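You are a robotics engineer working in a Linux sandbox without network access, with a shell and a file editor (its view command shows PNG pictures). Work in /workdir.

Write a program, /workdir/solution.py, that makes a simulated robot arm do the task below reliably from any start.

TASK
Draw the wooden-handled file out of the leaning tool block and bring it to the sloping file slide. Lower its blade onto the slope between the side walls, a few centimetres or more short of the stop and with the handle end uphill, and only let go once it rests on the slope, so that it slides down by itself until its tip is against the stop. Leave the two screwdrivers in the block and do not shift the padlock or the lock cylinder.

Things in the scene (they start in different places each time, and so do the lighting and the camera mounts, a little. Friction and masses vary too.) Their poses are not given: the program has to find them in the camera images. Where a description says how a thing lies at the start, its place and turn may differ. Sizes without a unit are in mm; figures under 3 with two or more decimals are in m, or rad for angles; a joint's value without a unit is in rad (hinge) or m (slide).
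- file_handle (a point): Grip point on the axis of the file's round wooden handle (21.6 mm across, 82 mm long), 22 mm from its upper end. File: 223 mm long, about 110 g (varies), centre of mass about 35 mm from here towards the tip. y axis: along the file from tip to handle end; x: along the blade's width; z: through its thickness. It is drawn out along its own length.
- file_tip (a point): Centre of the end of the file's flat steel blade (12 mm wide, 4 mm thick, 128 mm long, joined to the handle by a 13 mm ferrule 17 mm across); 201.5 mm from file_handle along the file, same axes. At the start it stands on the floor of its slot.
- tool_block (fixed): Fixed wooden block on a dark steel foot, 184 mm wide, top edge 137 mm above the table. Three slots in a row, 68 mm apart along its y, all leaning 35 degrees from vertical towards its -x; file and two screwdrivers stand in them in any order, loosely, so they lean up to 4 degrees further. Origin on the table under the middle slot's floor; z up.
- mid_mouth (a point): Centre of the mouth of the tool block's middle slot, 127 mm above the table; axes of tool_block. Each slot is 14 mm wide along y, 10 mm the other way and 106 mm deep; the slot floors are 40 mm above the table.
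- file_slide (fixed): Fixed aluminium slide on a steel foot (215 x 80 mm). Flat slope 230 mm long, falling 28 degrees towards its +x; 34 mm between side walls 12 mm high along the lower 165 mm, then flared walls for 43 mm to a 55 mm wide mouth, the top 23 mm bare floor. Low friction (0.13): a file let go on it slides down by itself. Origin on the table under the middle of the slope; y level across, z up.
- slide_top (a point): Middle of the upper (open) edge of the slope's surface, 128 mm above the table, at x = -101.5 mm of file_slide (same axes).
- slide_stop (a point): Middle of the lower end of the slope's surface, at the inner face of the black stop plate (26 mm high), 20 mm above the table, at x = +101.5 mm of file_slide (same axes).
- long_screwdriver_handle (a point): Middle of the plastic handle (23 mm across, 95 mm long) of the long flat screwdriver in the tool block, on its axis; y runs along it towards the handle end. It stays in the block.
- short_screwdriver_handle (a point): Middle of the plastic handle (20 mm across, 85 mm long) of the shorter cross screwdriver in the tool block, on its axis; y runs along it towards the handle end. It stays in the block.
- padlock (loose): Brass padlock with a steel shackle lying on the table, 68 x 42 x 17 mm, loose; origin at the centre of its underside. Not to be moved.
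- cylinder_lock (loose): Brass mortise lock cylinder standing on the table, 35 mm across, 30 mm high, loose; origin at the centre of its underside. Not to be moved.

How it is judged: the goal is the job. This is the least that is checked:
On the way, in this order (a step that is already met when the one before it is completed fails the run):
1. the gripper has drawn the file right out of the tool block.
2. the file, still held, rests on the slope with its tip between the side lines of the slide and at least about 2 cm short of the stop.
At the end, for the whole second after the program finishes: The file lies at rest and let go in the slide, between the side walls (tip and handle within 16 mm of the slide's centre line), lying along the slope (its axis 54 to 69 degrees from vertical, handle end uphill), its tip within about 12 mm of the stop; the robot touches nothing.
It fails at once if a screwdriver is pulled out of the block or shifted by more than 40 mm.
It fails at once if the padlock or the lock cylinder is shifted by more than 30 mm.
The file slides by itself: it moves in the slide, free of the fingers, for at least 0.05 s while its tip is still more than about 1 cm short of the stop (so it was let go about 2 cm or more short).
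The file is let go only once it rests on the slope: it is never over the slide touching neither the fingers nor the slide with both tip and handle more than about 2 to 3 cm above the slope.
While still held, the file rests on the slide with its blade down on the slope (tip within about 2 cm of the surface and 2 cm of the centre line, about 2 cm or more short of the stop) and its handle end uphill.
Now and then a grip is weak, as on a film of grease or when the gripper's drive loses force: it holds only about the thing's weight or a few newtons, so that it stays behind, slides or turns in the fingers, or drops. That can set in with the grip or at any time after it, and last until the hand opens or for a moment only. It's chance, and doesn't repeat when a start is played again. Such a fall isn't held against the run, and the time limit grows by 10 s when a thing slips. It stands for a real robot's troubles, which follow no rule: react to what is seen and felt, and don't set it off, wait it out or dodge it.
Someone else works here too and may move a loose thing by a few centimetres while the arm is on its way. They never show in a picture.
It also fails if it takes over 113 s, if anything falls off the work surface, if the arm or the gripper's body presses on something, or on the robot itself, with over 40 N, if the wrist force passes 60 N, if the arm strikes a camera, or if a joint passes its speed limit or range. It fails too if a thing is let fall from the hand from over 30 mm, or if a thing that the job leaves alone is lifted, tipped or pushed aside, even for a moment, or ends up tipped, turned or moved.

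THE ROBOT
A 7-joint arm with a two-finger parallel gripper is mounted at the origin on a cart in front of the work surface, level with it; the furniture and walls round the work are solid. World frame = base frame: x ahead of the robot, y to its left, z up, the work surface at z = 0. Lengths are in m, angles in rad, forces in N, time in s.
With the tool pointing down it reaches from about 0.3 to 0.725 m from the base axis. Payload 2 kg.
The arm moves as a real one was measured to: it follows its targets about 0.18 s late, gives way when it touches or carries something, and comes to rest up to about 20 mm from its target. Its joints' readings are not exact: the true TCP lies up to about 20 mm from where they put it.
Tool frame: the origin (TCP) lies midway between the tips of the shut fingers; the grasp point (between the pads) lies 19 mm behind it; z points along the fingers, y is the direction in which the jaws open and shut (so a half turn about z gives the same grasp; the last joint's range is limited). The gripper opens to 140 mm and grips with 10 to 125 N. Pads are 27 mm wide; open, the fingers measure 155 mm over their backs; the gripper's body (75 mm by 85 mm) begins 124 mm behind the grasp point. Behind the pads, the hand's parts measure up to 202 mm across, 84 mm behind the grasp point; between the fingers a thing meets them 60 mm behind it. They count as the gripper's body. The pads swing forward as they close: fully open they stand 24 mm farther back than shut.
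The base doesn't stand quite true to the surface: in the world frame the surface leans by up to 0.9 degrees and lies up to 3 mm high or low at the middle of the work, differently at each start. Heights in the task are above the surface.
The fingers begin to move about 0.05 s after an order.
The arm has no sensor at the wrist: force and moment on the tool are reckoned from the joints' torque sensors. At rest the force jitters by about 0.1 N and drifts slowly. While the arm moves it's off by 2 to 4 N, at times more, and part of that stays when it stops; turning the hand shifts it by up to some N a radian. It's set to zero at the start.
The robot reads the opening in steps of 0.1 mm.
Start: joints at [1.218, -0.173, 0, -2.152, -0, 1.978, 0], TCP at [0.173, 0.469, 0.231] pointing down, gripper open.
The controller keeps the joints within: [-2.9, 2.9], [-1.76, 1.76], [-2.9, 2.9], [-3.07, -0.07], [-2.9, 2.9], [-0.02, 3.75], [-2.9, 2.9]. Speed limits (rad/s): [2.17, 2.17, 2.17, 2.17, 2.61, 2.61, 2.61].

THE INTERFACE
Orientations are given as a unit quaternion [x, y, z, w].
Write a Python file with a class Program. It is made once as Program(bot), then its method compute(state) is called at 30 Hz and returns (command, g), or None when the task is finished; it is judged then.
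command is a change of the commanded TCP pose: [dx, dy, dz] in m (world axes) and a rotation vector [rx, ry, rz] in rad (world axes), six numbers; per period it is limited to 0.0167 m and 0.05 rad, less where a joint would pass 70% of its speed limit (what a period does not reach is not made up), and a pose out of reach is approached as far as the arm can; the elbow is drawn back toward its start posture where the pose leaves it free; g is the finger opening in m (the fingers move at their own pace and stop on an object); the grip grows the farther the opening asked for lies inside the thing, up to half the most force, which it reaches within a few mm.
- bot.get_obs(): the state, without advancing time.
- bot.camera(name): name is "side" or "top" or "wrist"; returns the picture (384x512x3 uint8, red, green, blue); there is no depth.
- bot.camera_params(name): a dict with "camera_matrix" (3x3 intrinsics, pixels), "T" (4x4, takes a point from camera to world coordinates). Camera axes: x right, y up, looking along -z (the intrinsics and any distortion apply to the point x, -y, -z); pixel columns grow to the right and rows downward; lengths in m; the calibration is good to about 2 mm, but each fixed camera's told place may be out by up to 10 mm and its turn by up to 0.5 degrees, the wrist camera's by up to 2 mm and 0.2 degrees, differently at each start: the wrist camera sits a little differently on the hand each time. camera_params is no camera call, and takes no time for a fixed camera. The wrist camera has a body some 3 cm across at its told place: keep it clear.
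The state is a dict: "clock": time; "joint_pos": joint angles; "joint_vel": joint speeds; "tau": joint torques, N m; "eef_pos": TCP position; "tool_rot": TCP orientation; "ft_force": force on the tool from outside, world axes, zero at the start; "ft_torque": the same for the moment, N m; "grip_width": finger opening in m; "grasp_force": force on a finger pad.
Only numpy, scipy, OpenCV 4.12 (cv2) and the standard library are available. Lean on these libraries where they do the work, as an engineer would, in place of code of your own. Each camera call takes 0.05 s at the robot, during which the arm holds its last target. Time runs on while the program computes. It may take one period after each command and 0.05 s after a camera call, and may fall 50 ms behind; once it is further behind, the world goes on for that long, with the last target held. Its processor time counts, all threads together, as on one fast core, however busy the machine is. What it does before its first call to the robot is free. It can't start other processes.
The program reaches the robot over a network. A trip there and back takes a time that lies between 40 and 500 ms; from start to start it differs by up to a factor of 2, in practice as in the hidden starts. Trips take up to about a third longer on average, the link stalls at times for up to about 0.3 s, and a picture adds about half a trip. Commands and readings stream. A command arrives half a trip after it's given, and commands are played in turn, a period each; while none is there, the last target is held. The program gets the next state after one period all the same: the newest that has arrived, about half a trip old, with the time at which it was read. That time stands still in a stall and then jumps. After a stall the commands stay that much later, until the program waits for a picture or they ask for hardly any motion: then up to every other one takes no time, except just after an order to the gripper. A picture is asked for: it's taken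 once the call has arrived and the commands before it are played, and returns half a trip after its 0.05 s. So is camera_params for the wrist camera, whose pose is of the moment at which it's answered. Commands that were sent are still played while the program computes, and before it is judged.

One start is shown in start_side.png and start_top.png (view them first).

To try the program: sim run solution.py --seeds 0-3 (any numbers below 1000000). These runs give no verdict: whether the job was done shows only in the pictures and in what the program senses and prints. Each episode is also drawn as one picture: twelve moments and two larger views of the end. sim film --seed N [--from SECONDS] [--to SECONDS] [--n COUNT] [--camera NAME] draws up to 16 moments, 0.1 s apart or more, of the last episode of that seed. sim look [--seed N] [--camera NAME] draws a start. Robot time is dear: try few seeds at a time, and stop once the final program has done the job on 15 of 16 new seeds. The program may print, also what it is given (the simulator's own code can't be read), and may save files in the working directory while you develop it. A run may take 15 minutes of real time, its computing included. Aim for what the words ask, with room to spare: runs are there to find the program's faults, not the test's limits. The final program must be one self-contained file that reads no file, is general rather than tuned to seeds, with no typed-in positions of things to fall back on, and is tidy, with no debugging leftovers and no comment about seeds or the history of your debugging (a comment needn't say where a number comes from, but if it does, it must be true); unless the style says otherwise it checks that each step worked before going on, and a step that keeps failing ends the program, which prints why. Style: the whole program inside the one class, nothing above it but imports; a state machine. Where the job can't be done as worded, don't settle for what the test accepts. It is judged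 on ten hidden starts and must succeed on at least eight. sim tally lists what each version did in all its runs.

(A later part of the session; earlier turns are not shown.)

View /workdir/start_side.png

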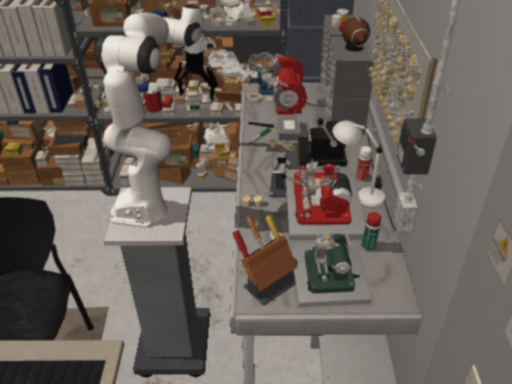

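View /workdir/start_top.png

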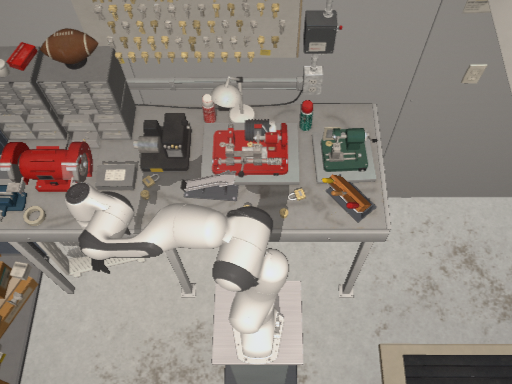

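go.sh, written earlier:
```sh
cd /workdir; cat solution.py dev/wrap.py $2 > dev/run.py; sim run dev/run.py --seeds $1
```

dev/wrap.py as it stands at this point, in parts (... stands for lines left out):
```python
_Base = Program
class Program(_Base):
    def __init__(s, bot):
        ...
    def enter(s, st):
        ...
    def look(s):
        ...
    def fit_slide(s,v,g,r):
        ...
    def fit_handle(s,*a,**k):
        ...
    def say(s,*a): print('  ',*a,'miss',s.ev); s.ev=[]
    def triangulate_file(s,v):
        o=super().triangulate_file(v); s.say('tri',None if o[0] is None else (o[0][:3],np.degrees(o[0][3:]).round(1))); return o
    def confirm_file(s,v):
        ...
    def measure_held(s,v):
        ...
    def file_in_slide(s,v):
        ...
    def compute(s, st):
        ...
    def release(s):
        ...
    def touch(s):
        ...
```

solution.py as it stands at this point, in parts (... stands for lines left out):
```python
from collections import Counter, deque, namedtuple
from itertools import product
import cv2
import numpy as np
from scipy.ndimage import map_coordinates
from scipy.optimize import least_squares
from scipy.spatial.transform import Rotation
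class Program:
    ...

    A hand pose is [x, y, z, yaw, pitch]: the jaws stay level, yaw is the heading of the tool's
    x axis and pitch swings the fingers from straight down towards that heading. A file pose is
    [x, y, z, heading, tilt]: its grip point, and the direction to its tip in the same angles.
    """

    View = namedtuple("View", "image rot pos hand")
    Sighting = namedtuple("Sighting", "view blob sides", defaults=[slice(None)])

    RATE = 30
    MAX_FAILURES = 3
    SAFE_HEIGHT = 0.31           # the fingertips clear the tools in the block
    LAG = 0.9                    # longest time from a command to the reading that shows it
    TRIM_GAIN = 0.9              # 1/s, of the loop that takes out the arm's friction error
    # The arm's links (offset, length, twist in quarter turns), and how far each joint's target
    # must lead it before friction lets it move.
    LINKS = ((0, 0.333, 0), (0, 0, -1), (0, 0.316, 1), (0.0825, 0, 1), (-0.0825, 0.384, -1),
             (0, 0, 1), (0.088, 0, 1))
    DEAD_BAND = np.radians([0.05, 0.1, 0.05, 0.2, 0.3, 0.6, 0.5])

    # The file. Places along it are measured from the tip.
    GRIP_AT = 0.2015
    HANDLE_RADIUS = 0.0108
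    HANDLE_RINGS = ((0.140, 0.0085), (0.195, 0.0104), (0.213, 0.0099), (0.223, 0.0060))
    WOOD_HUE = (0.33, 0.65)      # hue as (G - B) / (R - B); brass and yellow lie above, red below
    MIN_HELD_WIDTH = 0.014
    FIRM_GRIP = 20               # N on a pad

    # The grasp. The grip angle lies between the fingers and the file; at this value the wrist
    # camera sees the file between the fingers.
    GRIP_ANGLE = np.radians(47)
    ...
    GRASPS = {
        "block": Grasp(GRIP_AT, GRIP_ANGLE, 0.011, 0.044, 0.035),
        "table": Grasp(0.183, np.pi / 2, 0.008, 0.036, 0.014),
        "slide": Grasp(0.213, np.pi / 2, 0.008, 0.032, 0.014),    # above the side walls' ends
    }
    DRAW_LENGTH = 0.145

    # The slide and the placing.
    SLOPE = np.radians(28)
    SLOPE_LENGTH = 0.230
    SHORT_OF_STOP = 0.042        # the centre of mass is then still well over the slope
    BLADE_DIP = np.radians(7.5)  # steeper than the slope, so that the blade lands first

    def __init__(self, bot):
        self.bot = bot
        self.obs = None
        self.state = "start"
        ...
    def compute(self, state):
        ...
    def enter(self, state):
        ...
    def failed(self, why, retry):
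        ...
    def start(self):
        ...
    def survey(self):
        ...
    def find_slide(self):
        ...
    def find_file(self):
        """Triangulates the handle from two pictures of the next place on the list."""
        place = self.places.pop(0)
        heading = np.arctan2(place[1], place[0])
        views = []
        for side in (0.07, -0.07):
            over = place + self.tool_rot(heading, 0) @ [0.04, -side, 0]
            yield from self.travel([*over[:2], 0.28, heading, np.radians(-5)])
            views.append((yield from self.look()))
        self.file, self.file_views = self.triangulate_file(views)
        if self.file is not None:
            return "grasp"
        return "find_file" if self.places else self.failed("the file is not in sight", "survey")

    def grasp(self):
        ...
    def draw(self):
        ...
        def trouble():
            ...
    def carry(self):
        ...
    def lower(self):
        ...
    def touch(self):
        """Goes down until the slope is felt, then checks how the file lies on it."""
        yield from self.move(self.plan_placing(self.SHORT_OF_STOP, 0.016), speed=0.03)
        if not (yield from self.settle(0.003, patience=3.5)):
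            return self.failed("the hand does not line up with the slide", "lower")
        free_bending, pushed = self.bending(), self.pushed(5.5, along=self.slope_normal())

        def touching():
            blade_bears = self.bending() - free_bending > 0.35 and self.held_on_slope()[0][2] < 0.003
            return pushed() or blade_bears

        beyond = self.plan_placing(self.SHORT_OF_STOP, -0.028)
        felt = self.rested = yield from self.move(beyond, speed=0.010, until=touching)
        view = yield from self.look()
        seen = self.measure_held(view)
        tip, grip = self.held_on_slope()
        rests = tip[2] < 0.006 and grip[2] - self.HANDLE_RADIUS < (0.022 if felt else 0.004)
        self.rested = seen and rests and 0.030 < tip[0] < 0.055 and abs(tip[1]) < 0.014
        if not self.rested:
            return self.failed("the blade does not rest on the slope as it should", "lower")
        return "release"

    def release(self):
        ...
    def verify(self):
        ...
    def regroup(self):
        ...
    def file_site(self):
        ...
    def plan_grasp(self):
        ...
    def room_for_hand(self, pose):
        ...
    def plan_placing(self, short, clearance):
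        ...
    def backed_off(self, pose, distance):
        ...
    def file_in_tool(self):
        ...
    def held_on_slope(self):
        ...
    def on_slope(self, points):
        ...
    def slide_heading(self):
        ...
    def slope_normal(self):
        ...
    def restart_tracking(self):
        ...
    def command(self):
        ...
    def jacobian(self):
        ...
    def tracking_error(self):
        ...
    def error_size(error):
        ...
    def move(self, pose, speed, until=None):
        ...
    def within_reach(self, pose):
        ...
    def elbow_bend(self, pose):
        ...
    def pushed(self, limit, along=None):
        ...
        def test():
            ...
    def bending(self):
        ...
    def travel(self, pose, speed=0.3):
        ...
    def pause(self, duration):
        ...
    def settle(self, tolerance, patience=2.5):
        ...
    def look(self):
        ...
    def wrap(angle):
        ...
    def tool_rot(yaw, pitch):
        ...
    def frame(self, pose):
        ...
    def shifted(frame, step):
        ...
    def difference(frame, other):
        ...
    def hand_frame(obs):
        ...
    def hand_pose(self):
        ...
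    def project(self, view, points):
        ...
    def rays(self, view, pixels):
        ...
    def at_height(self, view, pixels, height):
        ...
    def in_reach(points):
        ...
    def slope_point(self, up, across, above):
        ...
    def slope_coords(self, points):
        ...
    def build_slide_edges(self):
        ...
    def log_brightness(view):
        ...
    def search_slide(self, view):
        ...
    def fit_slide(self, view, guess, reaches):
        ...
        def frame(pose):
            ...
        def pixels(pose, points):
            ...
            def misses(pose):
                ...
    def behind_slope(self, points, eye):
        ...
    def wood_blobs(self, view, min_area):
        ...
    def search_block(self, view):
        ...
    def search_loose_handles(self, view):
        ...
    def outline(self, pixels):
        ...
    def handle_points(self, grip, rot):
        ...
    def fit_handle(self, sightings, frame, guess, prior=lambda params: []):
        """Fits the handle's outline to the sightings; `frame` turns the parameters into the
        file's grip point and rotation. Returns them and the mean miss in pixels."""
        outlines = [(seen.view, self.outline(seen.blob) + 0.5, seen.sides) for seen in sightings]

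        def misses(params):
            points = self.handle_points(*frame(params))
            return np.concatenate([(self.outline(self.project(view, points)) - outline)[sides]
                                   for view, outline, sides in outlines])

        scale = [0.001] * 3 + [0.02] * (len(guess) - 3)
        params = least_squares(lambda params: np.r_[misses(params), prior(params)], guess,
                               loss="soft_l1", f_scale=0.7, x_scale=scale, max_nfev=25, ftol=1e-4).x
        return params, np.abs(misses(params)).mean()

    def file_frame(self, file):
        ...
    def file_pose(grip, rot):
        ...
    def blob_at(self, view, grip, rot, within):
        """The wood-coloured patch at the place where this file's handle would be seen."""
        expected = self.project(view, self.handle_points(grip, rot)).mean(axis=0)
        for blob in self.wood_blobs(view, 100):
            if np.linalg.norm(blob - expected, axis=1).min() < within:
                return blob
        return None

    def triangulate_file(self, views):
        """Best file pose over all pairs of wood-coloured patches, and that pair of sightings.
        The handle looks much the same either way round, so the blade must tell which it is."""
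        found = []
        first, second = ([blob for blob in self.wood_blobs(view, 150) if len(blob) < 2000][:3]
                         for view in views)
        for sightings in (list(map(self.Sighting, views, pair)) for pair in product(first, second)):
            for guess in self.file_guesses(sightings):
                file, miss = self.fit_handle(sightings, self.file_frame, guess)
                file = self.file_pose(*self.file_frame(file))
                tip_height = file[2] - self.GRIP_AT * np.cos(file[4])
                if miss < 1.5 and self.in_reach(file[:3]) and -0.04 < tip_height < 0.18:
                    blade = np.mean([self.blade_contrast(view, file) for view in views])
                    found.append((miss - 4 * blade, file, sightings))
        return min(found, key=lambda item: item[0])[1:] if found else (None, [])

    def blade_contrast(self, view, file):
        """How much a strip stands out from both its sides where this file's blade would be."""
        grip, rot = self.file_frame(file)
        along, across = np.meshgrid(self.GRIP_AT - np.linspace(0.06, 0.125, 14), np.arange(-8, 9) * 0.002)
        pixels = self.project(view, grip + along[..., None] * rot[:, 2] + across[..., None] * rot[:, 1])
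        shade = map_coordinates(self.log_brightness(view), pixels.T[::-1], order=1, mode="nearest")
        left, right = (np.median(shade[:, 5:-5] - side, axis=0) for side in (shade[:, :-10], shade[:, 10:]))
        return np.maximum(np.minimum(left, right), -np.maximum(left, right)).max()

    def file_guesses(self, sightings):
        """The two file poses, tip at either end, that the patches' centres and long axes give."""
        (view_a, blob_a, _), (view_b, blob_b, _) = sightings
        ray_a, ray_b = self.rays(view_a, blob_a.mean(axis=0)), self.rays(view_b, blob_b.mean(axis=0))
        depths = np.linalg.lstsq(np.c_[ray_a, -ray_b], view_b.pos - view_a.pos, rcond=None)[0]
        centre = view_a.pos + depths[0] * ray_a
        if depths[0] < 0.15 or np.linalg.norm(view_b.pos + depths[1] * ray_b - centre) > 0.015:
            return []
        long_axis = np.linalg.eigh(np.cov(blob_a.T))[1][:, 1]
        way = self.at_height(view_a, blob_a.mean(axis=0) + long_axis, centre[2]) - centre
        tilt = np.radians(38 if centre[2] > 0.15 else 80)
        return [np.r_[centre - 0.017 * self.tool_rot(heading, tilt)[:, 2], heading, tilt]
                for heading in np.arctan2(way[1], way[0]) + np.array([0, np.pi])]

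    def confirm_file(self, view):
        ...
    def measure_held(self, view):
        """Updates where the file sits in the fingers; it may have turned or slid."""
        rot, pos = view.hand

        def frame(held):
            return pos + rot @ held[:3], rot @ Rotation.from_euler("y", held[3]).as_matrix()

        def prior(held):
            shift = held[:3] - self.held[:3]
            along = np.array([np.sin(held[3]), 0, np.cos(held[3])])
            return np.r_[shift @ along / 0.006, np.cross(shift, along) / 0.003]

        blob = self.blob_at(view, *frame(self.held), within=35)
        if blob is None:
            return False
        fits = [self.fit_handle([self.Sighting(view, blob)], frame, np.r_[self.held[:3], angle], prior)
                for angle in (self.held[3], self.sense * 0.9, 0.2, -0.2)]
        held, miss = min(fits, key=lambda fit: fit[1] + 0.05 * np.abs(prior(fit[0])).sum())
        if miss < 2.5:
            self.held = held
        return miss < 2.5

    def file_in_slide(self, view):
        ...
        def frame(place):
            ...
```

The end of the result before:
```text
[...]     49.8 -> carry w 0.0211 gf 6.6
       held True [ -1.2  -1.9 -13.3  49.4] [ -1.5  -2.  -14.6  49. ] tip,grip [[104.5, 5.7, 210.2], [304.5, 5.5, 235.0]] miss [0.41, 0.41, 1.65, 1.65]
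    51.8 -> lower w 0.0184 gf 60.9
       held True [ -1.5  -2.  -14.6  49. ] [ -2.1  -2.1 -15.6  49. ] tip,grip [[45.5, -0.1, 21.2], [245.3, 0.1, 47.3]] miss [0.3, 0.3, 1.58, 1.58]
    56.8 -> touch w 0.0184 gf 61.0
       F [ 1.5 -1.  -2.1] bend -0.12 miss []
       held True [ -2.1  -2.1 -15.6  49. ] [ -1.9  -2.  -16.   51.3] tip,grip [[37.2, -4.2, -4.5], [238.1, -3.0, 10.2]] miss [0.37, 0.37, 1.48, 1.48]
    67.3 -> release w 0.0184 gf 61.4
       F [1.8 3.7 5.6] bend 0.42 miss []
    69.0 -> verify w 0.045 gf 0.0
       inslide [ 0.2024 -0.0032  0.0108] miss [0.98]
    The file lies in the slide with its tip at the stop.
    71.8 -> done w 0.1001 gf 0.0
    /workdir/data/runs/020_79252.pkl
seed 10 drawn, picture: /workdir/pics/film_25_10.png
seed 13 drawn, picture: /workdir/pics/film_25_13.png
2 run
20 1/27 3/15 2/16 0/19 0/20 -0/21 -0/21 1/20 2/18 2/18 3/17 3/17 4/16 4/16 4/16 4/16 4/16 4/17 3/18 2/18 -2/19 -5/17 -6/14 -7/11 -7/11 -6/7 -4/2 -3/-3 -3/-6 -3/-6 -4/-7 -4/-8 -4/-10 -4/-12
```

```bash
cd /workdir; sim film --seed 10 --from 46.5 --to 47.7 --n 12 --camera wrist; python3 -c "
from dev.show import *
d,P=load(20);k=d['V'][-2][3];P.slide=k['slide'];P.held=k['held']
for s,st,g,tr,o in d['L'][::7]:
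  P.obs=st
  if (s in('lower','touch') and st['clock']>54): print(s,round(st['clock'],1),((st['eef_pos']-g[:3])*1e3).round(1),(tr*1e3).round(),np.degrees(st['joint_pos']).round(1),round(P.bending(),2),round(st['ft_force']@P.slope_normal(),1),round(P.held_on_slope()[0][2]*1e3))
"; ls -t pics | head -1
```

```text
picture: /workdir/pics/part_1_10.png
lower 54.2 [ 1.8  6.  40.3] [ -1.  -4.   5.  -6. -19.   9.] [  16.1    1.1   -0.8 -113.9    4.1  116.6  -63.8] -0.5 -0.3 56
lower 54.4 [-0.8  0.3 17.6] [ -1.  -4.   5.  -3. -19.  10.] [  15.8    1.2   -0.9 -117.2    4.1  120.3  -64.6] -0.6 -0.0 33
lower 54.6 [-3.3 -3.7  2.2] [ -1.  -3.   5.   0. -19.  10.] [  15.6    1.4   -0.9 -119.2    4.1  122.5  -65.2] -0.72 -0.2 17
lower 54.9 [-3.2 -4.4  0.6] [  0.  -2.   5.   4. -19.   9.] [  15.5    1.4   -0.9 -119.5    4.1  122.8  -65.5] -0.44 -0.6 16
lower 55.1 [-2.9 -4.1  0.7] [  1.  -1.   5.   7. -19.   9.] [  15.5    1.4   -0.9 -119.5    4.3  122.9  -65.7] -0.52 -0.2 16
lower 55.3 [-1.8 -3.6  1.1] [  1.  -0.   5.   9. -19.   8.] [  15.4    1.4   -0.9 -119.5    4.5  123.1  -65.8] -0.18 -1.8 18
lower 55.6 [-1.  -2.8  1.4] [  1.  -0.   5.   9. -19.   8.] [  15.4    1.4   -0.9 -119.5    4.7  123.3  -66. ] -0.06 -2.2 19
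lower 55.8 [-0.8 -2.2  1.6] [  1.  -0.   5.   9. -19.   8.] [  15.4    1.4   -0.9 -119.5    4.9  123.3  -66.1] -0.09 -2.2 20
touch 56.9 [-0.7 -1.8  2.3] [  1.  -0.   5.   9. -19.   8.] [  15.3    1.4   -0.9 -119.5    5.1  123.3  -66.2] -0.11 -2.1 21
touch 57.1 [-0.7 -1.6  4.2] [  1.  -0.   5.   9. -19.   8.] [  15.3    1.4   -0.9 -119.5    5.1  123.3  -66.2] -0.12 -2.0 21
touch 57.3 [-0.7 -1.5  4.3] [  1.  -0.   4.   9. -18.   8.] [  15.3    1.4   -0.9 -119.5    5.1  123.3  -66.2] -0.12 -2.0 21
touch 57.6 [-1.2 -1.7  3.7] [  2.   0.   4.   9. -16.   7.] [  15.3    1.5   -0.9 -119.5    5.1  123.3  -66.2] -0.24 -1.5 20
touch 57.8 [-2.5 -2.3  1.4] [  2.   1.   4.   9. -16.   7.] [  15.3    1.6   -0.9 -119.7    5.2  123.4  -66.2] -0.33 -1.5 18
touch 58.0 [-2.4 -2.1  1.2] [  2.   1.   4.   9. -16.   7.] [  15.2    1.6   -0.9 -119.7    5.2  123.4  -66.2] -0.31 -1.4 18
touch 58.3 [-2.5 -1.9  1.1] [  3.   2.   3.   9. -16.   7.] [  15.2    1.6   -0.9 -119.7    5.3  123.4  -66.2] -0.35 -1.0 18
touch 58.5 [-2.8 -1.7  0.3] [  4.   2.   3.   9. -16.   7.] [  15.2    1.7   -0.9 -119.7    5.3  123.4  -66.2] -0.37 -1.1 17
touch 58.7 [-3.  -1.5 -0.4] [  4.   2.   3.   9. -16.   7.] [  15.2    1.8   -0.9 -119.7    5.4  123.4  -66.2] -0.38 -0.9 17
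touch 59.0 [-3.2 -1.2 -0.8] [  5.   3.   3.   9. -17.   7.] [  15.2    1.8   -0.9 -119.7    5.4  123.4  -66.2] -0.43 -0.9 17
touch 59.2 [-3.4 -0.9 -1.1] [  6.   3.   4.   9. -18.   7.] [  15.2    1.8   -0.9 -119.7    5.4  123.4  -66.2] -0.46 -0.6 16
touch 59.4 [-3.5 -0.7 -1.3] [  6.   3.   4.   8. -18.   7.] [  15.2    1.8   -0.8 -119.7    5.4  123.4  -66.2] -0.46 -0.7 16
touch 59.7 [-3.6 -0.6 -1.4] [  7.   3.   4.   8. -19.   7.] [  15.2    1.9   -0.8 -119.7    5.4  123.4  -66.2] -0.46 -0.7 16
touch 59.9 [-3.6 -0.4 -1.4] [  8.   3.   5.   8. -20.   6.] [  15.2    1.9   -0.8 -119.7    5.4  123.4  -66.2] -0.44 -0.7 16
touch 60.1 [-3.7 -0.3 -1.4] [  9.   3.   5.   8. -21.   6.] [  15.2    1.9   -0.8 -119.7    5.4  123.4  -66.2] -0.43 -0.8 16
touch 60.4 [-3.7 -0.3 -1.4] [  9.   4.   5.   8. -22.   6.] [  15.2    1.9   -0.8 -119.7    5.4  123.4  -66.2] -0.42 -0.9 16
touch 60.6 [-3.7 -0.2 -1.4] [ 10.   4.   5.   7. -23.   6.] [  15.2    1.9   -0.8 -119.7    5.4  123.4  -66.2] -0.4 -0.9 16
touch 60.8 [-3.5 -0.2 -1.2] [ 11.   4.   6.   7. -24.   5.] [  15.2    1.9   -0.8 -119.7    5.4  123.4  -66.2] -0.41 -0.9 17
touch 61.1 [-2.9 -0.  -0.7] [ 11.   4.   6.   7. -25.   5.] [  15.2    1.9   -0.8 -119.6    5.4  123.4  -66.2] -0.39 -1.0 17
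touch 61.3 [-2.1  0.6  0.5] [ 12.   4.   6.   7. -25.   5.] [  15.2    1.9   -0.8 -119.5    5.4  123.4  -66.2] -0.28 -1.5 18
touch 61.5 [-1.2  1.8  2.7] [ 12.   4.   6.   6. -26.   4.] [  15.2    2.    -0.8 -119.4    5.4  123.4  -66.2] -0.24 -1.6 18
touch 61.8 [-0.3  3.1  5. ] [ 13.   3.   6.   6. -26.   4.] [  15.2    2.1   -0.8 -119.3    5.4  123.4  -66.2] -0.27 -1.4 19
touch 62.0 [2.6 4.  7.1] [ 13.   3.   6.   5. -25.   4.] [  15.2    2.2   -0.8 -119.2    5.4  123.8  -66.2] -0.34 -1.0 19
touch 62.2 [4.7 4.5 6.7] [ 12.   3.   6.   5. -24.   4.] [  15.1    2.5   -0.8 -119.2    5.4  124.2  -66.2] -0.56 0.0 17
touch 62.5 [5.6 5.1 6.9] [ 11.   3.   6.   4. -22.   4.] [  15.     2.7   -0.8 -119.2    5.4  124.4  -66.3] -0.6 0.3 15
touch 62.7 [6.5 5.3 7.6] [ 10.   3.   6.   4. -21.   5.] [  14.9    2.9   -0.8 -119.2    5.4  124.6  -66.4] -0.8 1.0 14
touch 62.9 [6.9 5.4 8. ] [  9.   3.   6.   3. -20.   5.] [  14.8    3.    -0.8 -119.2    5.4  124.6  -66.5] -0.77 0.7 12
touch 63.2 [7.6 5.8 9.9] [  7.   2.   6.   3. -19.   6.] [  14.8    3.1   -0.8 -119.2    5.4  124.7  -66.6] -0.8 0.8 11
touch 63.4 [ 7.5  5.8 11.2] [  6.   2.   5.   2. -17.   6.] [  14.7    3.1   -0.8 -119.3    5.4  124.7  -66.8] -0.71 0.3 10
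touch 63.6 [ 6.5  5.7 10.9] [  4.   2.   4.   2. -17.   6.] [  14.6    3.1   -0.8 -119.7    5.4  124.9  -66.9] -0.39 -1.1 7
touch 63.9 [ 5.5  5.5 10.2] [  3.   1.   4.   2. -16.   7.] [  14.5    3.1   -0.8 -120.1    5.4  125.2  -66.9] -0.64 -0.1 4
touch 64.1 [4.4 5.3 9.5] [  2.   1.   3.   2. -16.   7.] [  14.4    3.1   -0.8 -120.5    5.4  125.6  -67. ] -0.6 -0.0 0
touch 64.3 [3.2 4.9 8.3] [  2.   1.   3.   2. -16.   7.] [  14.3    3.1   -0.8 -120.9    5.4  125.9  -67.2] -1.01 1.5 -4
touch 64.4 [3.2 5.8 9.9] [  1.   1.   3.   3. -16.   8.] [  14.3    3.1   -0.8 -121.     5.4  126.   -67.2] -0.94 1.2 -4
touch 64.8 [4.  6.2 9.3] [  1.   0.   2.   3. -16.   8.] [  14.2    3.1   -0.8 -121.5    5.5  126.8  -67.5] -0.37 2.6 -6
touch 65.0 [ 4.4  7.3 11. ] [  0.  -0.   2.   3. -15.   8.] [  14.2    3.1   -0.8 -121.6    5.6  126.9  -67.5] -0.41 3.1 -6
touch 65.3 [ 4.7  8.2 11.8] [ -1.  -1.   1.   2. -14.   8.] [  14.1    3.1   -0.8 -121.8    5.7  127.2  -67.7] -0.34 4.1 -7
touch 65.5 [ 5.1  8.9 12.1] [ -2.  -2.   0.   1. -13.   8.] [  14.     3.1   -0.8 -122.1    5.9  127.6  -68. ] -0.04 4.1 -8
touch 65.7 [ 5.2  8.6 10.8] [ -2.  -2.   0.   1. -13.   8.] [  14.     3.1   -0.8 -122.3    6.1  128.   -68.2] -0.0 5.3 -9
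touch 66.0 [5.  8.1 9.1] [ -2.  -2.   0.   1. -13.   8.] [  13.8    3.1   -0.8 -122.6    6.3  128.3  -68.4] 0.28 5.8 -10
touch 66.2 [4.8 7.7 7.3] [ -2.  -2.   0.   1. -13.   8.] [  13.7    3.1   -0.8 -123.     6.6  128.7  -68.6] 0.56 6.2 -11
part_1_10.png
```

View /workdir/pics/part_1_10.png

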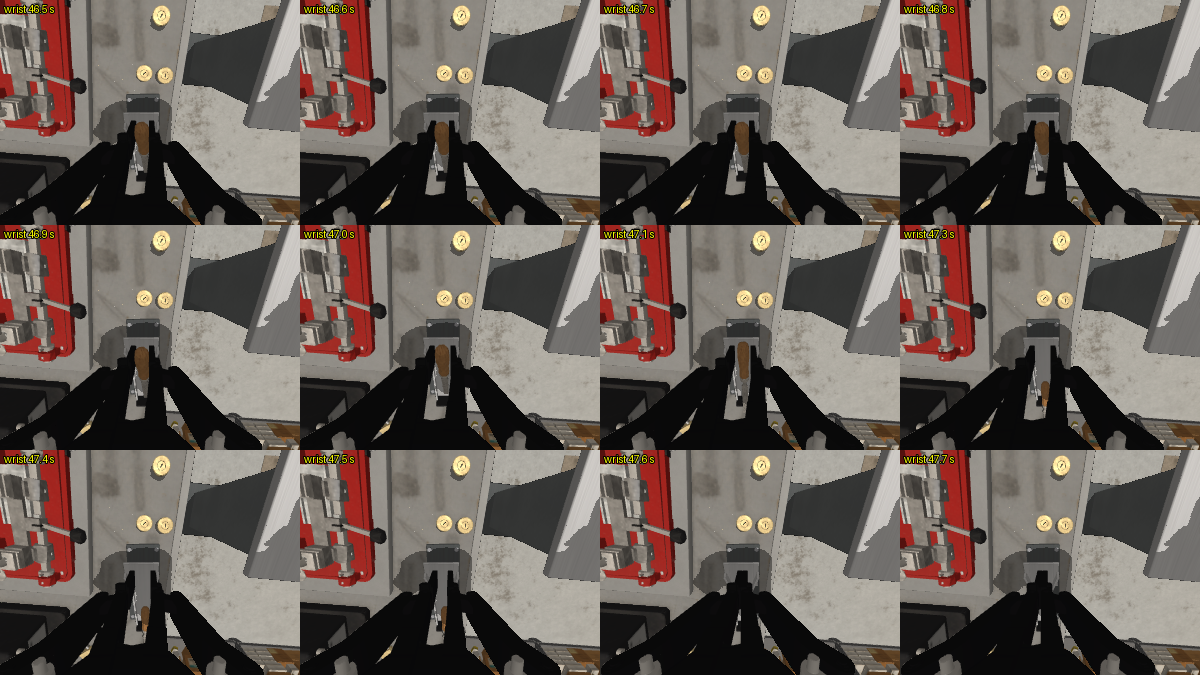

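```bash
cd /workdir; python3 - <<'E'
s=open('solution.py').read()
def rep(a,b,n=1):
    global s
    assert s.count(a)>=1,a
    s=s.replace(a,b)
def cut(a,b,new):
    global s
    i=s.index(a);j=s.index(b,i);s=s[:i]+new+s[j:]
rep("0.05, 0.2, 0.3, 0.6, 0.5]","0.05, 0.28, 0.3, 0.6, 0.5]")
rep("self.settle(0.003, patience=3.5)","self.settle(0.0045, patience=3.0)")
rep("self.triangulate_file(views)","self.triangulate_file(views, place)")
rep("def triangulate_file(self, views):","def triangulate_file(self, views, place):")
rep("over all pairs of wood-coloured patches, and","from the wood-coloured patches near the place, and")
cut("        first, second = (","        for sightings in",'''        first, second = (self.blobs_near(view, place) for view in views)
''')
rep("    def blade_contrast",'''    def blobs_near(self, view, place):
        """The three patches nearest to the place that are not too large for the handle."""
        blobs = [blob for blob in self.wood_blobs(view, 150) if len(blob) < 2000]
        return sorted(blobs, key=lambda blob: np.linalg.norm(blob.mean(axis=0) - self.project(view, place)))[:3]

    def blade_contrast''')
rep("SHORT_OF_STOP = 0.042","SHORT_OF_STOP = 0.041")
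rep("0.030 < tip[0] < 0.055","0.028 < tip[0] < 0.054")
open('solution.py','w').write(s)
w=open('dev/wrap.py').read()
w=w.replace("triangulate_file(s,v)","triangulate_file(s,v,p)").replace("triangulate_file(v)","triangulate_file(v,p)")
open('dev/wrap.py','w').write(w)
E
(cat dev/loose.py; echo "MODES,SPLIT=('persist','moment'),0.5") > dev/l1.py
cat > dev/again.py <<'E'

_W = Program
class Program(_W):
    """development only: pretends once that the file fell into the slide"""
    def verify(s):
        if not hasattr(s,'did'): s.did=1; s.rested=False
        return (yield from super().verify())
E
bash dev/go.sh 11,14 dev/l1.py; bash dev/go.sh 12 dev/again.py; python3 -m dev.tr 22 23 24
```

```text
seed 11: ran (65.4 s, 0.49 s of it while the program computed)
  peaks (forces smoothed over 0.04 s; joint_speed as a share of its limit): {'wrist_N': 2.86, 'joint_speed': 0.37}
  printed:
    0.3 -> survey w 0.1399 gf 0.0
    6.2 -> find_slide w 0.1399 gf 0.0
      slide [0.449  0.2016 0.0076] [76.3  1.2 -1.2] 0.98 moved [-8.  9.  6.]
    10.8 -> find_file w 0.1399 gf 0.0
       tri (array([ 0.3566, -0.3185,  0.1953]), array([-56.2,  39.3])) miss [0.35, 4.17]
    19.2 -> grasp w 0.1399 gf 0.0
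       conf (array([ 0.3571, -0.319 ,  0.1967]), array([-56.4,  38.4])) miss [0.35]
    28.5 -> draw w 0.0186 gf 60.9
    32.1 -> carry w 0.0186 gf 60.9
       held True [  2.1   0.  -11.8  47.1] [ -0.1  -1.4 -14.3  48.9] tip,grip [[103.8, 8.5, 223.3], [304.5, 7.2, 241.5]] miss [0.5, 0.5, 1.7, 1.7]
    38.9 -> lower w 0.0186 gf 60.9
      LOOSEN persist
        21.2 0.021252 5.7
        21.46 0.021528 1.6
    41.4 -> carry w 0.0215 gf 1.6
       held True [ -0.1  -1.4 -14.3  48.9] [ -3.4  -1.4 -11.3   4.9] tip,grip [[179.4, 10.4, 75.3], [306.2, 5.9, 231.8]] miss [1.45, 1.45, 0.28, 0.28]
    43.5 -> lower w 0.0215 gf 1.6
       held True [ -3.4  -1.4 -11.3   4.9] [  2.3  -1.9 -11.5   9.1] tip,grip [[78.2, 4.1, -75.3], [237.8, 1.9, 47.7]] miss [1.34, 1.34, 1.34, 1.34]
    50.6 -> touch w 0.0215 gf 1.5
       F [-0.9  0.3 -0. ] bend -0.54 miss []
       held True [  2.3  -1.9 -11.5   9.1] [ -1.9  -1.5 -11.5  46.6] tip,grip [[42.2, -2.7, 3.8], [243.7, -2.5, 2.8]] miss [1.47, 0.27, 1.47, 1.47]
    58.6 -> release w 0.0215 gf 1.5
       F [-0.7  1.2  1.2] bend -0.31 miss []
    60.4 -> verify w 0.045 gf 0.0
       inslide [ 0.2016 -0.0044  0.0108] miss [0.9]
    The file lies in the slide with its tip at the stop.
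    63.8 -> done w 0.1001 gf 0.0
    /workdir/data/runs/022_79252.pkl
seed 14: ran (66.03 s, 0.44 s of it while the program computed)
  peaks (forces smoothed over 0.04 s; joint_speed as a share of its limit): {'wrist_N': 8.41, 'joint_speed': 0.39}
  printed:
    0.3 -> survey w 0.1399 gf 0.0
    6.1 -> find_slide w 0.1399 gf 0.0
      slide [0.5625 0.2006 0.0086] [95.7  1.5 -1.3] 0.9 moved [-5.  6. 10.]
    11.1 -> find_file w 0.1399 gf 0.0
       tri (array([ 0.4579, -0.2608,  0.1979]), array([-37.8,  39. ])) miss [0.53, 4.08]
    20.2 -> grasp w 0.1399 gf 0.0
       conf (array([ 0.4579, -0.2616,  0.1993]), array([-37.1,  38.3])) miss [0.47]
    29.5 -> draw w 0.0188 gf 60.9
    33.1 -> carry w 0.0188 gf 60.9
       held True [ -0.2   0.  -13.8  47.1] [ -0.4  -0.7 -15.9  49.5] tip,grip [[108.1, 3.8, 218.2], [308.6, 5.6, 237.8]] miss [0.53, 0.53, 1.67, 1.67]
    39.9 -> lower w 0.0188 gf 60.9
      LOOSEN moment
        21.2 0.021252 5.7
        21.46 0.021528 1.6
    42.4 -> carry w 0.0215 gf 1.6
       held True [ -0.4  -0.7 -15.9  49.5] [ -3.5  -0.8 -10.5  -1.8] tip,grip [[198.2, 11.7, 60.4], [304.6, 6.5, 231.5]] miss [1.66, 1.66, 0.22, 0.22]
    44.3 -> lower w 0.0186 gf 60.9
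       held True [ -3.5  -0.8 -10.5  -1.8] [  5.5  -1.1 -12.9  28.3] tip,grip [[46.0, 3.5, -8.1], [237.2, 2.0, 55.5]] miss [0.26, 0.79, 0.79, 0.79]
    51.3 -> touch w 0.0186 gf 61.2
       F [-1.1  1.5  1.1] bend 0.82 miss []
       held True [  5.5  -1.1 -12.9  28.3] [  9.   -0.9 -11.9  43.6] tip,grip [[34.9, -1.0, -3.6], [236.2, -1.3, 6.1]] miss [0.24, 1.61, 1.61, 1.61]
    59.8 -> release w 0.0186 gf 61.6
       F [0.3 4.4 5.9] bend 0.35 miss []
    61.6 -> verify w 0.045 gf 0.0
       inslide [ 0.2016 -0.0021  0.0108] miss [1.07]
    The file lies in the slide with its tip at the stop.
    64.4 -> done w 0.1001 gf 0.0
    /workdir/data/runs/023_79252.pkl
seed 11 drawn, picture: /workdir/pics/film_27_11.png
seed 14 drawn, picture: /workdir/pics/film_27_14.png
2 run
seed 12: ran (90.3 s, 0.62 s of it while the program computed)
  peaks (forces smoothed over 0.04 s; joint_speed as a share of its limit): {'wrist_N': 9.81, 'joint_speed': 0.42}
  printed:
    0.2 -> survey w 0.1399 gf 0.0
    5.9 -> find_slide w 0.1399 gf 0.0
      slide [0.4583 0.2299 0.0113] [76.7  0.8 -1.8] 0.98 moved [-4.  9.  9.]
    10.2 -> find_file w 0.1399 gf 0.0
       tri (array([ 0.4412, -0.2094,  0.2001]), array([-61.3,  39.9])) miss [0.47, 3.65]
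    17.9 -> grasp w 0.1399 gf 0.0
       conf (array([ 0.4419, -0.2093,  0.2007]), array([-62.3,  39.4])) miss [0.45]
    27.2 -> draw w 0.0186 gf 60.8
    30.8 -> carry w 0.0186 gf 60.9
       held True [  0.2   0.  -10.9  46.7] [ -1.7  -0.4 -15.3  48.2] tip,grip [[108.9, 4.5, 216.0], [309.4, 3.6, 236.5]] miss [0.51, 0.51, 1.74, 1.74]
    37.6 -> lower w 0.0186 gf 60.8
       held True [ -1.7  -0.4 -15.3  48.2] [ -2.3  -0.6 -16.6  47.8] tip,grip [[43.5, 3.0, 17.6], [243.1, 2.2, 44.9]] miss [0.42, 0.42, 1.89, 1.89]
    42.3 -> touch w 0.0186 gf 60.8
       F [-4.7  0.7 -1.2] bend -0.13 miss []
       held True [ -2.3  -0.6 -16.6  47.8] [ -2.8  -0.7 -18.3  49.2] tip,grip [[39.3, -2.9, -4.3], [239.9, -3.3, 14.7]] miss [0.51, 0.51, 2.04, 2.04]
    48.9 -> release w 0.0186 gf 60.9
       F [-3.   2.7  4. ] bend 0.66 miss []
    50.7 -> verify w 0.045 gf 0.0
       inslide [0.2011 0.0065 0.0108] miss [0.98]
    'verify' failed: the file fell into the slide before it was set down. Going to 'grasp'.
    53.1 -> grasp w 0.1001 gf 0.0
       conf (array([0.4334, 0.1663, 0.1216]), array([73.7, 60.3])) miss [0.3]
    69.1 -> draw w 0.0161 gf 63.0
    71.3 -> carry w 0.0161 gf 62.9
       held True [ 9.6  0.   7.9 89.5] [10.9  0.4  8.3 91.7] tip,grip [[90.5, 2.1, 196.2], [291.3, 2.4, 213.3]] miss [0.47, 0.47, 0.49, 0.49]
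    74.5 -> lower w 0.0161 gf 63.0
       held True [10.9  0.4  8.3 91.7] [11.1  0.2  8.8 92.1] tip,grip [[43.2, 1.1, 20.6], [243.1, 0.6, 45.4]] miss [0.58, 0.58, 0.47, 0.47]
    78.6 -> touch w 0.0161 gf 63.0
       F [-1.4  1.8 -0.2] bend 1.28 miss []
       held True [11.1  0.2  8.8 92.1] [10.7  0.1  9.2 93.3] tip,grip [[40.6, 0.5, 0.4], [240.9, -0.5, 22.8]] miss [0.56, 0.56, 0.59, 0.59]
    83.3 -> release w 0.0161 gf 63.0
       F [-2.2 -0.7  0.1] bend 2.11 miss []
    85.0 -> verify w 0.045 gf 0.0
       inslide [ 0.201  -0.0056  0.0108] miss [0.93]
    The file lies in the slide with its tip at the stop.
    88.7 -> done w 0.1001 gf 0.0
    /workdir/data/runs/024_79252.pkl
seed 12 drawn, picture: /workdir/pics/film_28_12.png
1 run
22 -2/47 -3/32 -1/19 1/6 4/-5 6/-17 7/-30 9/-43 9/-54 9/-66 6/-69 5/-70 6/-73 6/-74 4/-75 4/-75 4/-76 1/-79 1/-79 2/-78 2/-78 3/-80 4/-83 3/-86 1/-90 1/-93 -0/-96 0/-98 1/-101 2/-105 3/-109 3/-112 3/-113 3/-116 2/-116
23 -3/53 4/31 8/13 10/-4 10/-9 10/-8 8/-8 6/-8 3/-8 3/-8 4/-9 4/-17 4/-21 4/-21 4/-21 3/-21 3/-24 2/-28 1/-30 -0/-33 -1/-36 -2/-39 -3/-43 -3/-47 -3/-51 -2/-54 -2/-58 -1/-59 -1/-58 -1/-58 1/-58
24 3/46 4/19 3/20 2/21 1/21 1/21 1/20 0/20 0/20 0/20 1/19 3/14 3/11 3/7 2/4 1/0 1/-3
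```

```bash
cd /workdir; cat > dev/t4.py <<'E'
from dev.show import *
from scipy.optimize import least_squares
items=[];x0=[.140,.0085,.195,.0104,.213,.0099,.006,.223,.5]
for n in (7,8,9,11,12,13,14,22,23,24):
  d,P=load(n);V=[(s,P.View(*v),k) for s,t,v,k in d['V']]
  for j,(s,v,k) in enumerate(V):
    if s=='verify':
      sl,q=P.fit_slide(v,k['slide'],(6,4,3,2));rot,o=sl;b=P.blob_at(v,o+rot@P.slope_point(.2,0,.01),rot@P.tool_rot(0,np.pi/2-P.SLOPE),20)
      items.append((P,'ver',[(v,b)],len(x0),sl));x0+=[0,0,.2015]
    if s=='lower' and n<20:
      r,p=v.hand;h=k['held'];b=P.blob_at(v,p+r@h[:3],r@R.from_euler('y',h[3]).as_matrix(),20)
      items.append((P,'held',[(v,b)],len(x0),h));x0+=list(h)
    if s=='grasp' and j==4:
      f,sg=P.triangulate_file([V[2][1],V[3][1]],k['file'][:3]);items.append((P,'tri',[x[:2] for x in sg],len(x0),f));x0+=list(f)+[0,0]
def res(x,sep=False):
  out=[]
  for P,kind,sg,i,e in items:
    rings=((x[0],x[1]),(x[2],x[3]),(x[4],x[5]),(x[7],x[6]));P.HANDLE_RINGS=rings;o=[]
    if kind=='tri': fr=P.file_frame(x[i:i+5]);o.append(x[i+5:i+7]*500)
    elif kind=='ver': fr=e[1]+e[0]@P.slope_point(x[i+2],x[i],.0108),e[0]@P.tool_rot(x[i+1],np.pi/2-P.SLOPE);o.append([(x[i+2]-.2015)*1e3])
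    else: r,p=sg[0][0].hand;fr=p+r@x[i:i+3],r@R.from_euler('y',x[i+3]).as_matrix()
    pts=P.handle_points(*fr)
    for j,(v,b) in enumerate(sg): o.append(P.outline(P.project(v,pts)+((j-.5)*x[i+5:i+7]*1e3 if kind=='tri' else 0))-P.outline(b)-.5)
    out.append(np.concatenate(o))
  return out if sep else np.concatenate(out)
r=least_squares(res,np.array(x0),x_scale=.001,loss='soft_l1',f_scale=.5,max_nfev=15);print(r.x[:9])
for (P,kind,sg,i,e),o in zip(items,res(r.x,True)): print(kind,r.x[i:i+{'tri':7,'ver':3,'held':4}[kind]],np.abs(o).mean().round(2),e[2] if kind!='ver' else '')
E
python3 -m dev.t4; python3 -c "
from dev.show import *
d,P=load(24);P.slide=d['V'][-1][3]['slide']
for s,st,g,tr,o in d['L'][::8]:
  if s=='grasp' and st['clock']>62: print(round(st['clock'],1),(P.on_slope(g[:3])*1e3).round(),(P.on_slope(st['eef_pos'])*1e3).round(1),st['ft_force'].round(1),st['grip_width'],round(st['grasp_force']))
ims=[cv2.resize(x[2][0][150:345,190:310,::-1],None,fx=4,fy=4,interpolation=cv2.INTER_CUBIC) for x in d['V'][-5:-1]]
cv2.imwrite('m.png',np.clip(255*(np.hstack(ims)/255.)**.7,0,255).astype(np.uint8))"
```

View /workdir/m.png

```text
[0.1422 0.0084 0.1922 0.0099 0.2162 0.009  0.0079 0.2191 0.2675]
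tri [ 0.3761 -0.3063  0.2014 -0.8856  0.7152 -0.0013  0.0005] 0.17 0.197809720159587
held [-0.0044 -0.0011 -0.0304  0.8191] 0.42 -0.014958895839435733
ver [-0.0049  0.0697  0.2011] 0.22 
tri [ 0.4239 -0.3095  0.2055 -0.6411  0.6973 -0.0018  0.0005] 0.22 0.2007221201328689
held [-0.0029 -0.0021 -0.0269  0.8364] 0.2 -0.014027484292272243
ver [-0.0018  0.0344  0.2012] 0.18 
tri [ 0.4381 -0.2203  0.2005 -0.7034  0.7426 -0.0021  0.0005] 0.33 0.19504449732761295
held [-0.0058 -0.0009 -0.0301  0.8212] 0.33 -0.015018648676407184
ver [-0.0007  0.0315  0.2017] 0.21 
tri [ 0.4409 -0.2099  0.2052 -1.069   0.743  -0.0018  0.0007] 0.31 0.19989192698385044
held [-0.0063 -0.0016 -0.0342  0.7917] 0.41 -0.016000604713214565
ver [ 0.0028 -0.0629  0.2008] 0.19 
tri [ 0.3571 -0.318   0.2014 -0.9744  0.7313 -0.0019  0.0006] 0.18 0.19601767085083874
held [-0.0047 -0.002  -0.0264  0.8318] 0.29 -0.013674504993393014
ver [-0.0027 -0.0369  0.2019] 0.2 
tri [ 0.3886 -0.3159  0.205  -0.9829  0.7038 -0.0015  0.001 ] 0.2 0.2010523073957079
held [-0.0048 -0.0022 -0.0198  0.8584] 0.22 -0.011793099742161832
ver [-0.0017  0.0235  0.2016] 0.12 
tri [ 0.457  -0.2609  0.2008 -0.6725  0.7362 -0.0016  0.0011] 0.41 0.196894049200803
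held [-0.0058 -0.0016 -0.0279  0.8374] 0.2 -0.014277438911194292
ver [-0.0049 -0.0066  0.2015] 0.19 
tri [ 0.3573 -0.318   0.2006 -0.9684  0.732  -0.0022  0.0002] 0.22 0.19534035048839998
ver [-0.0039 -0.0127  0.2021] 0.17 
tri [ 0.4576 -0.2619  0.2045 -0.6724  0.7192 -0.0028  0.0007] 0.27 0.19789666375237183
ver [-0.0008 -0.0129  0.2018] 0.24 
tri [ 0.4413 -0.2095  0.2054 -1.0742  0.7405 -0.002   0.0004] 0.22 0.2000920267248746
ver [ 0.0076 -0.0445  0.2014] 0.17 
ver [-0.0041  0.0194  0.2013] 0.12 
62.2 [204.   5.  35.] [204.1   3.6  42. ] [-2.4 -0.2  0.1] 0.032015999999999996 0
62.4 [204.   5.  32.] [204.2   4.6  38.6] [-1.7  0.6  0. ] 0.032015999999999996 0
62.7 [204.   5.  28.] [204.    4.2  35.5] [-0.8  1.   0.1] 0.032015999999999996 0
63.0 [204.   5.  24.] [203.6   3.9  32.3] [-1.2  0.7  0.1] 0.032015999999999996 0
63.2 [204.   5.  20.] [203.4   4.   29.3] [-2.1  0.7  0.4] 0.032015999999999996 0
63.5 [204.   6.  17.] [203.    4.1  25.6] [-2.  -0.3  1.2] 0.032015999999999996 0
63.8 [204.   6.  13.] [202.7   4.3  21.6] [-1.6  0.1  2.1] 0.032015999999999996 0
64.0 [204.   6.   9.] [202.4   4.5  17.6] [-1.3  0.3  2.1] 0.032015999999999996 0
64.3 [204.   6.   6.] [202.2   4.8  13.7] [-1.   0.1  1.4] 0.032015999999999996 0
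64.6 [204.   6.   2.] [202.1   5.2   9.7] [-1.1  0.4  0.9] 0.032015999999999996 0
64.8 [204.   7.  -2.] [202.1   5.3   6.9] [-1.5  1.   2.1] 0.032015999999999996 1
65.1 [204.   7.  -6.] [202.    5.3   6.7] [-2.1  1.7  5.1] 0.032015999999999996 2
65.4 [204.   7.  -7.] [202.1   5.3   6.6] [-2.   2.8  6.8] 0.032015999999999996 3
65.6 [203.   6.   2.] [202.1   5.4   6.6] [-1.3  3.2  8.5] 0.032015999999999996 4
65.9 [202.   5.   9.] [202.1   5.4   6.6] [-1.4  3.8  9.8] 0.032015999999999996 5
66.2 [202.   5.  10.] [202.1   5.4   6.6] [-0.8  3.3  7.8] 0.032015999999999996 4
66.4 [202.   5.  10.] [202.    5.5   6.9] [-0.7  0.7  4.2] 0.032015999999999996 2
66.7 [202.   5.  10.] [201.9   5.5   6.9] [-0.7  0.6  3.3] 0.032015999999999996 1
67.0 [202.   5.  10.] [201.9   5.5   6.9] [-0.9  0.6  3.2] 0.032015999999999996 1
67.2 [202.   5.  10.] [201.9   5.5   6.9] [-0.9  0.4  3.1] 0.032015999999999996 1
67.5 [202.   5.  10.] [201.9   5.5   7. ] [-1.1  0.3  2.7] 0.032015999999999996 1
67.8 [202.   5.  10.] [201.8   5.6   7. ] [-0.8  0.8  1.4] 0.032015999999999996 0
68.0 [202.   5.  10.] [202.5   6.4   7.1] [-0.4  0.4  0.5] 0.032015999999999996 0
68.3 [202.   5.  10.] [203.1   6.8   7.2] [-0.4  0.3  0.5] 0.032015999999999996 0
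68.6 [202.   5.  10.] [203.3   6.6   8. ] [ 0.1 -0.7 -0.6] 0.016146 64
68.8 [202.   5.  10.] [203.3   6.7   7.9] [-0.8 -0.7 -0.2] 0.016146 63
```

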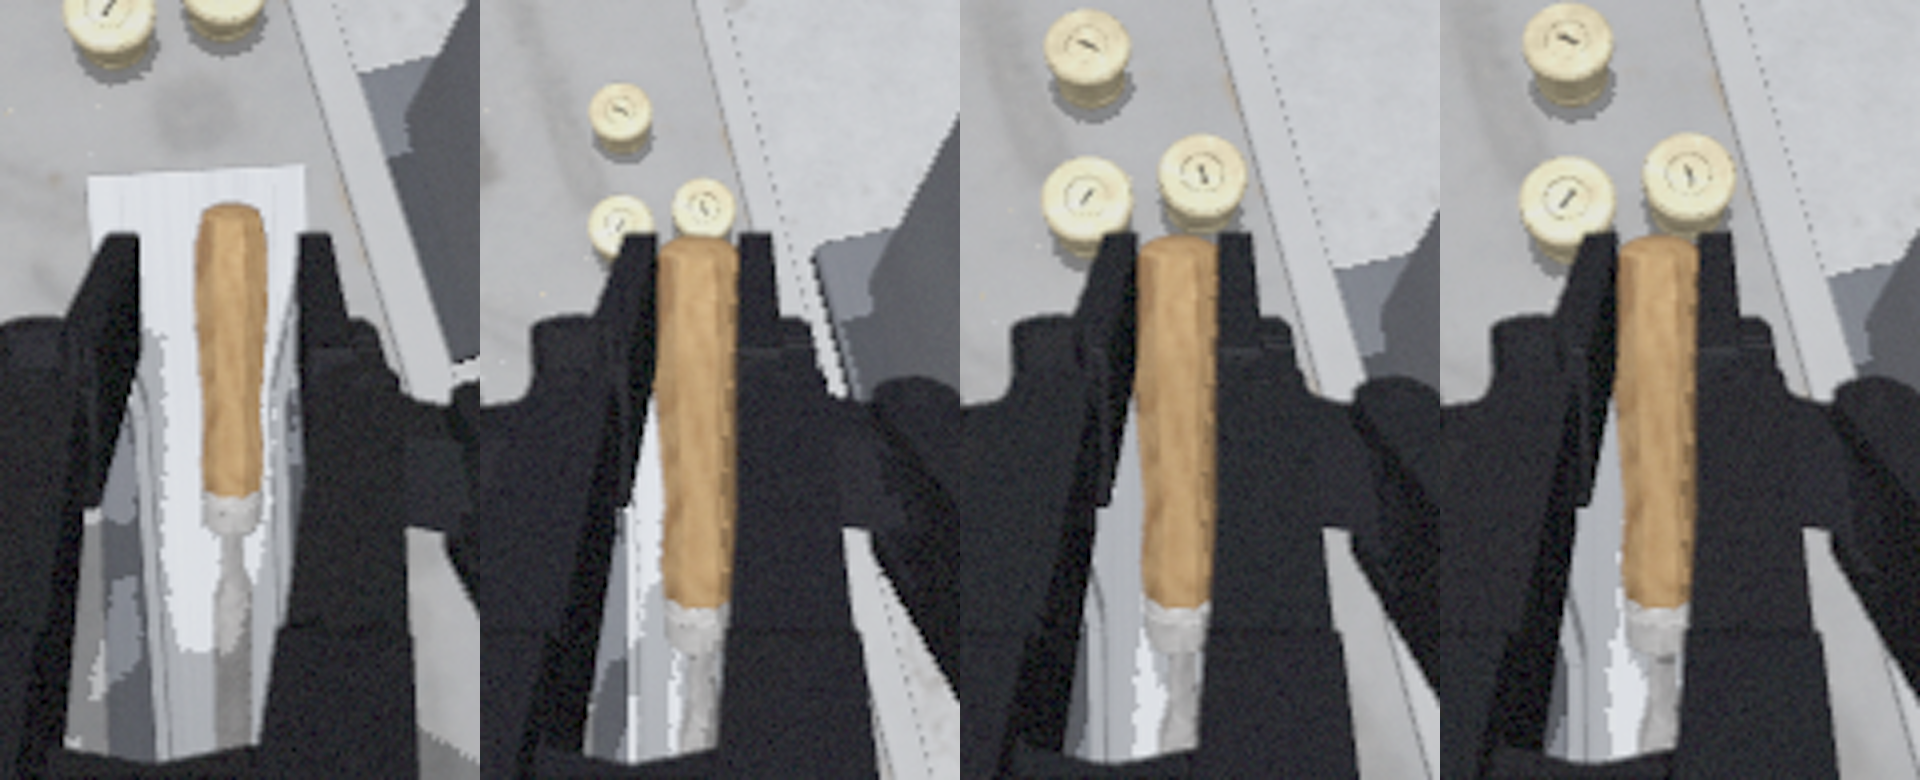

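```bash
cd /workdir; python3 - <<'E'
s=open('solution.py').read()
def rep(a,b,n=1):
    global s
    assert s.count(a)>=1,a
    s=s.replace(a,b)
rep("    HANDLE_RINGS = ((0.140, 0.0085), (0.195, 0.0104), (0.213, 0.0099), (0.223, 0.0060))","    # Outline of the visible wood as (place, radius), fitted to wrist pictures.\n    HANDLE_RINGS = ((0.142, 0.0084), (0.192, 0.0099), (0.216, 0.0090), (0.2195, 0.0077))")
rep('"view blob sides", defaults=[slice(None)])','"view blob sides margin", defaults=[slice(None), 0.5])')
rep("self.outline(seen.blob) + 0.5","self.outline(seen.blob) + seen.margin")
rep("(view_a, blob_a, _), (view_b, blob_b, _) = sightings","(view_a, blob_a, *_), (view_b, blob_b, *_) = sightings")
rep('''        fits = [self.fit_handle([self.Sighting(view, blob)], frame, np.r_[self.held[:3], angle], prior)
                for angle in (self.held[3], self.sense * 0.9, 0.2, -0.2)]
''','''        sightings = [self.Sighting(view, blob, margin=MARGIN)]     # wood spreads against the black fingers
        fits = [self.fit_handle(sightings, frame, np.r_[self.held[:3], angle], prior)
                for angle in (self.held[3], *self.sense * np.radians([-12, 12, 32, 45]))]
''')
open('solution.py','w').write(s)
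E
cat > dev/t5.py <<'E'
from dev.show import *
import solution
for M in (.1,-.2):
 solution.MARGIN=M;print(M)
 for n in (7,8,9,11,12,13,14,22,23,24):
  d,P=load(n);V=[(s,P.View(*v),k) for s,t,v,k in d['V']];P.slide=V[4][2]['slide']
  P.file,P.file_views=P.triangulate_file([V[2][1],V[3][1]],V[4][2]['file'][:3]);P.file=P.confirm_file(V[4][1])
  P.obs=[l for l in d['L'] if l[0]=='draw'][0][1];P.held=P.file_in_tool();f=lambda h:np.r_[h[[0,2]]*1e3,np.degrees(h[3])].round().astype(int);o=[np.degrees(P.file[4]).round(1),f(P.held)]
  for s,v,k in V[5:]:
    if s=='verify':
      fl,sg=P.file_in_slide(v);o.append(P.on_slope(fl[:3])*1e3);
      if n==24:
        P.file,P.file_views=fl,sg;o.append(P.on_slope(P.confirm_file(V[9][1])[:3])*1e3)
      break
    P.measure_held(v);o.append(f(P.held));P.obs=dict(tool_rot=R.from_matrix(v.hand[0]).as_quat(),eef_pos=v.hand[1])
    if s=='touch':o.append((P.held_on_slope()[:,[0,2]]*1e3).round().ravel())
  print(n,*[x.round(1) for x in o])
E
python3 -m dev.t5
```

```text
0.1
7 40.3 [  1 -14  49] [  1 -18  48] [ -1 -20  48] [ -1 -21  49] [ 41.  -3. 241.  21.] [201.7  -5.6  10.8]
8 39.3 [  1 -14  49] [  1 -15  49] [  1 -17  49] [  0 -18  51] [ 40.  -2. 240.  19.] [202.4  -2.6  10.8]
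9 40.6 [  0 -14  50] [ -1 -17  49] [ -2 -19  49] [ -2 -21  50] [ 43.  -5. 243.  18.] [202.5  -1.5  10.8]
11 42.0 [  2 -13  49] [  0 -18  48] [ -2 -21  47] [ -2 -22  49] [ 42.  -4. 242.  15.] [201.5   1.8  10.8]
12 40.3 [  0 -14  49] [ -1 -16  49] [ -1 -17  49] [ -2 -18  50] [ 40.  -5. 241.  13.] [202.7  -3.   10.8]
13 38.3 [ -2 -12  49] [ -2 -13  50] [ -3 -13  50] [ -3 -14  51] [ 38.  -4. 239.  15.] [202.5  -2.6  10.8]
14 39.9 [ -1 -12  49] [ -1 -14  50] [ -2 -16  50] [ -2 -18  50] [ 40.  -4. 240.  18.] [202.8  -5.9  10.8]
22 40.7 [  0 -13  49] [  0 -15  49] [ -5 -14   6] [ -2 -14  32] [ -2 -13  46] [ 44.   4. 245.   4.] [202.4  -4.4  10.8]
23 40.6 [  0 -15  49] [ -1 -17  50] [ -5 -13  -1] [  4 -17  28] [  8 -16  43] [ 39.  -5. 240.   9.] [202.2  -2.1  10.8]
24 41.8 [  0 -13  49] [ -2 -16  48] [ -2 -18  48] [ -3 -19  49] [ 40.  -3. 240.  15.] [201.9   6.5  10.8] [195.5   6.2   1.3]
-0.2
7 40.3 [  1 -14  49] [  1 -16  48] [  0 -17  48] [  0 -18  49] [ 39.  -5. 239.  19.] [201.7  -5.6  10.8]
8 39.3 [  1 -14  49] [  2 -14  49] [  2 -15  49] [  1 -15  51] [ 37.  -4. 238.  17.] [202.4  -2.6  10.8]
9 40.6 [  0 -14  50] [  0 -15  49] [ -1 -17  49] [ -1 -18  50] [ 40.  -6. 240.  16.] [202.5  -1.5  10.8]
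11 42.0 [  2 -13  49] [  0 -16  48] [ -1 -18  47] [ -1 -19  49] [ 39.  -5. 240.  13.] [201.5   1.8  10.8]
12 40.3 [  0 -14  49] [  0 -14  49] [  0 -15  49] [ -1 -15  50] [ 38.  -6. 239.  12.] [202.7  -3.   10.8]
13 38.3 [ -2 -12  49] [ -2 -12  50] [ -2 -12  50] [ -2 -12  51] [ 36.  -5. 237.  14.] [202.5  -2.6  10.8]
14 39.9 [ -1 -12  49] [  0 -12  50] [ -1 -14  50] [ -1 -15  50] [ 37.  -5. 238.  16.] [202.8  -5.9  10.8]
22 40.7 [  0 -13  49] [  0 -14  49] [ -4 -11   6] [ -1 -10  32] [-1 -9 47] [ 40.   3. 241.   2.] [202.4  -4.4  10.8]
23 40.6 [  0 -15  49] [  0 -15  49] [-3 -9 -1] [  6 -12  28] [ 10 -12  43] [ 34.  -6. 236.   6.] [202.2  -2.1  10.8]
24 41.8 [  0 -13  49] [ -1 -15  48] [ -1 -15  48] [ -2 -16  49] [ 37.  -5. 238.  14.] [201.9   6.5  10.8] [195.5   6.2   1.3]
```

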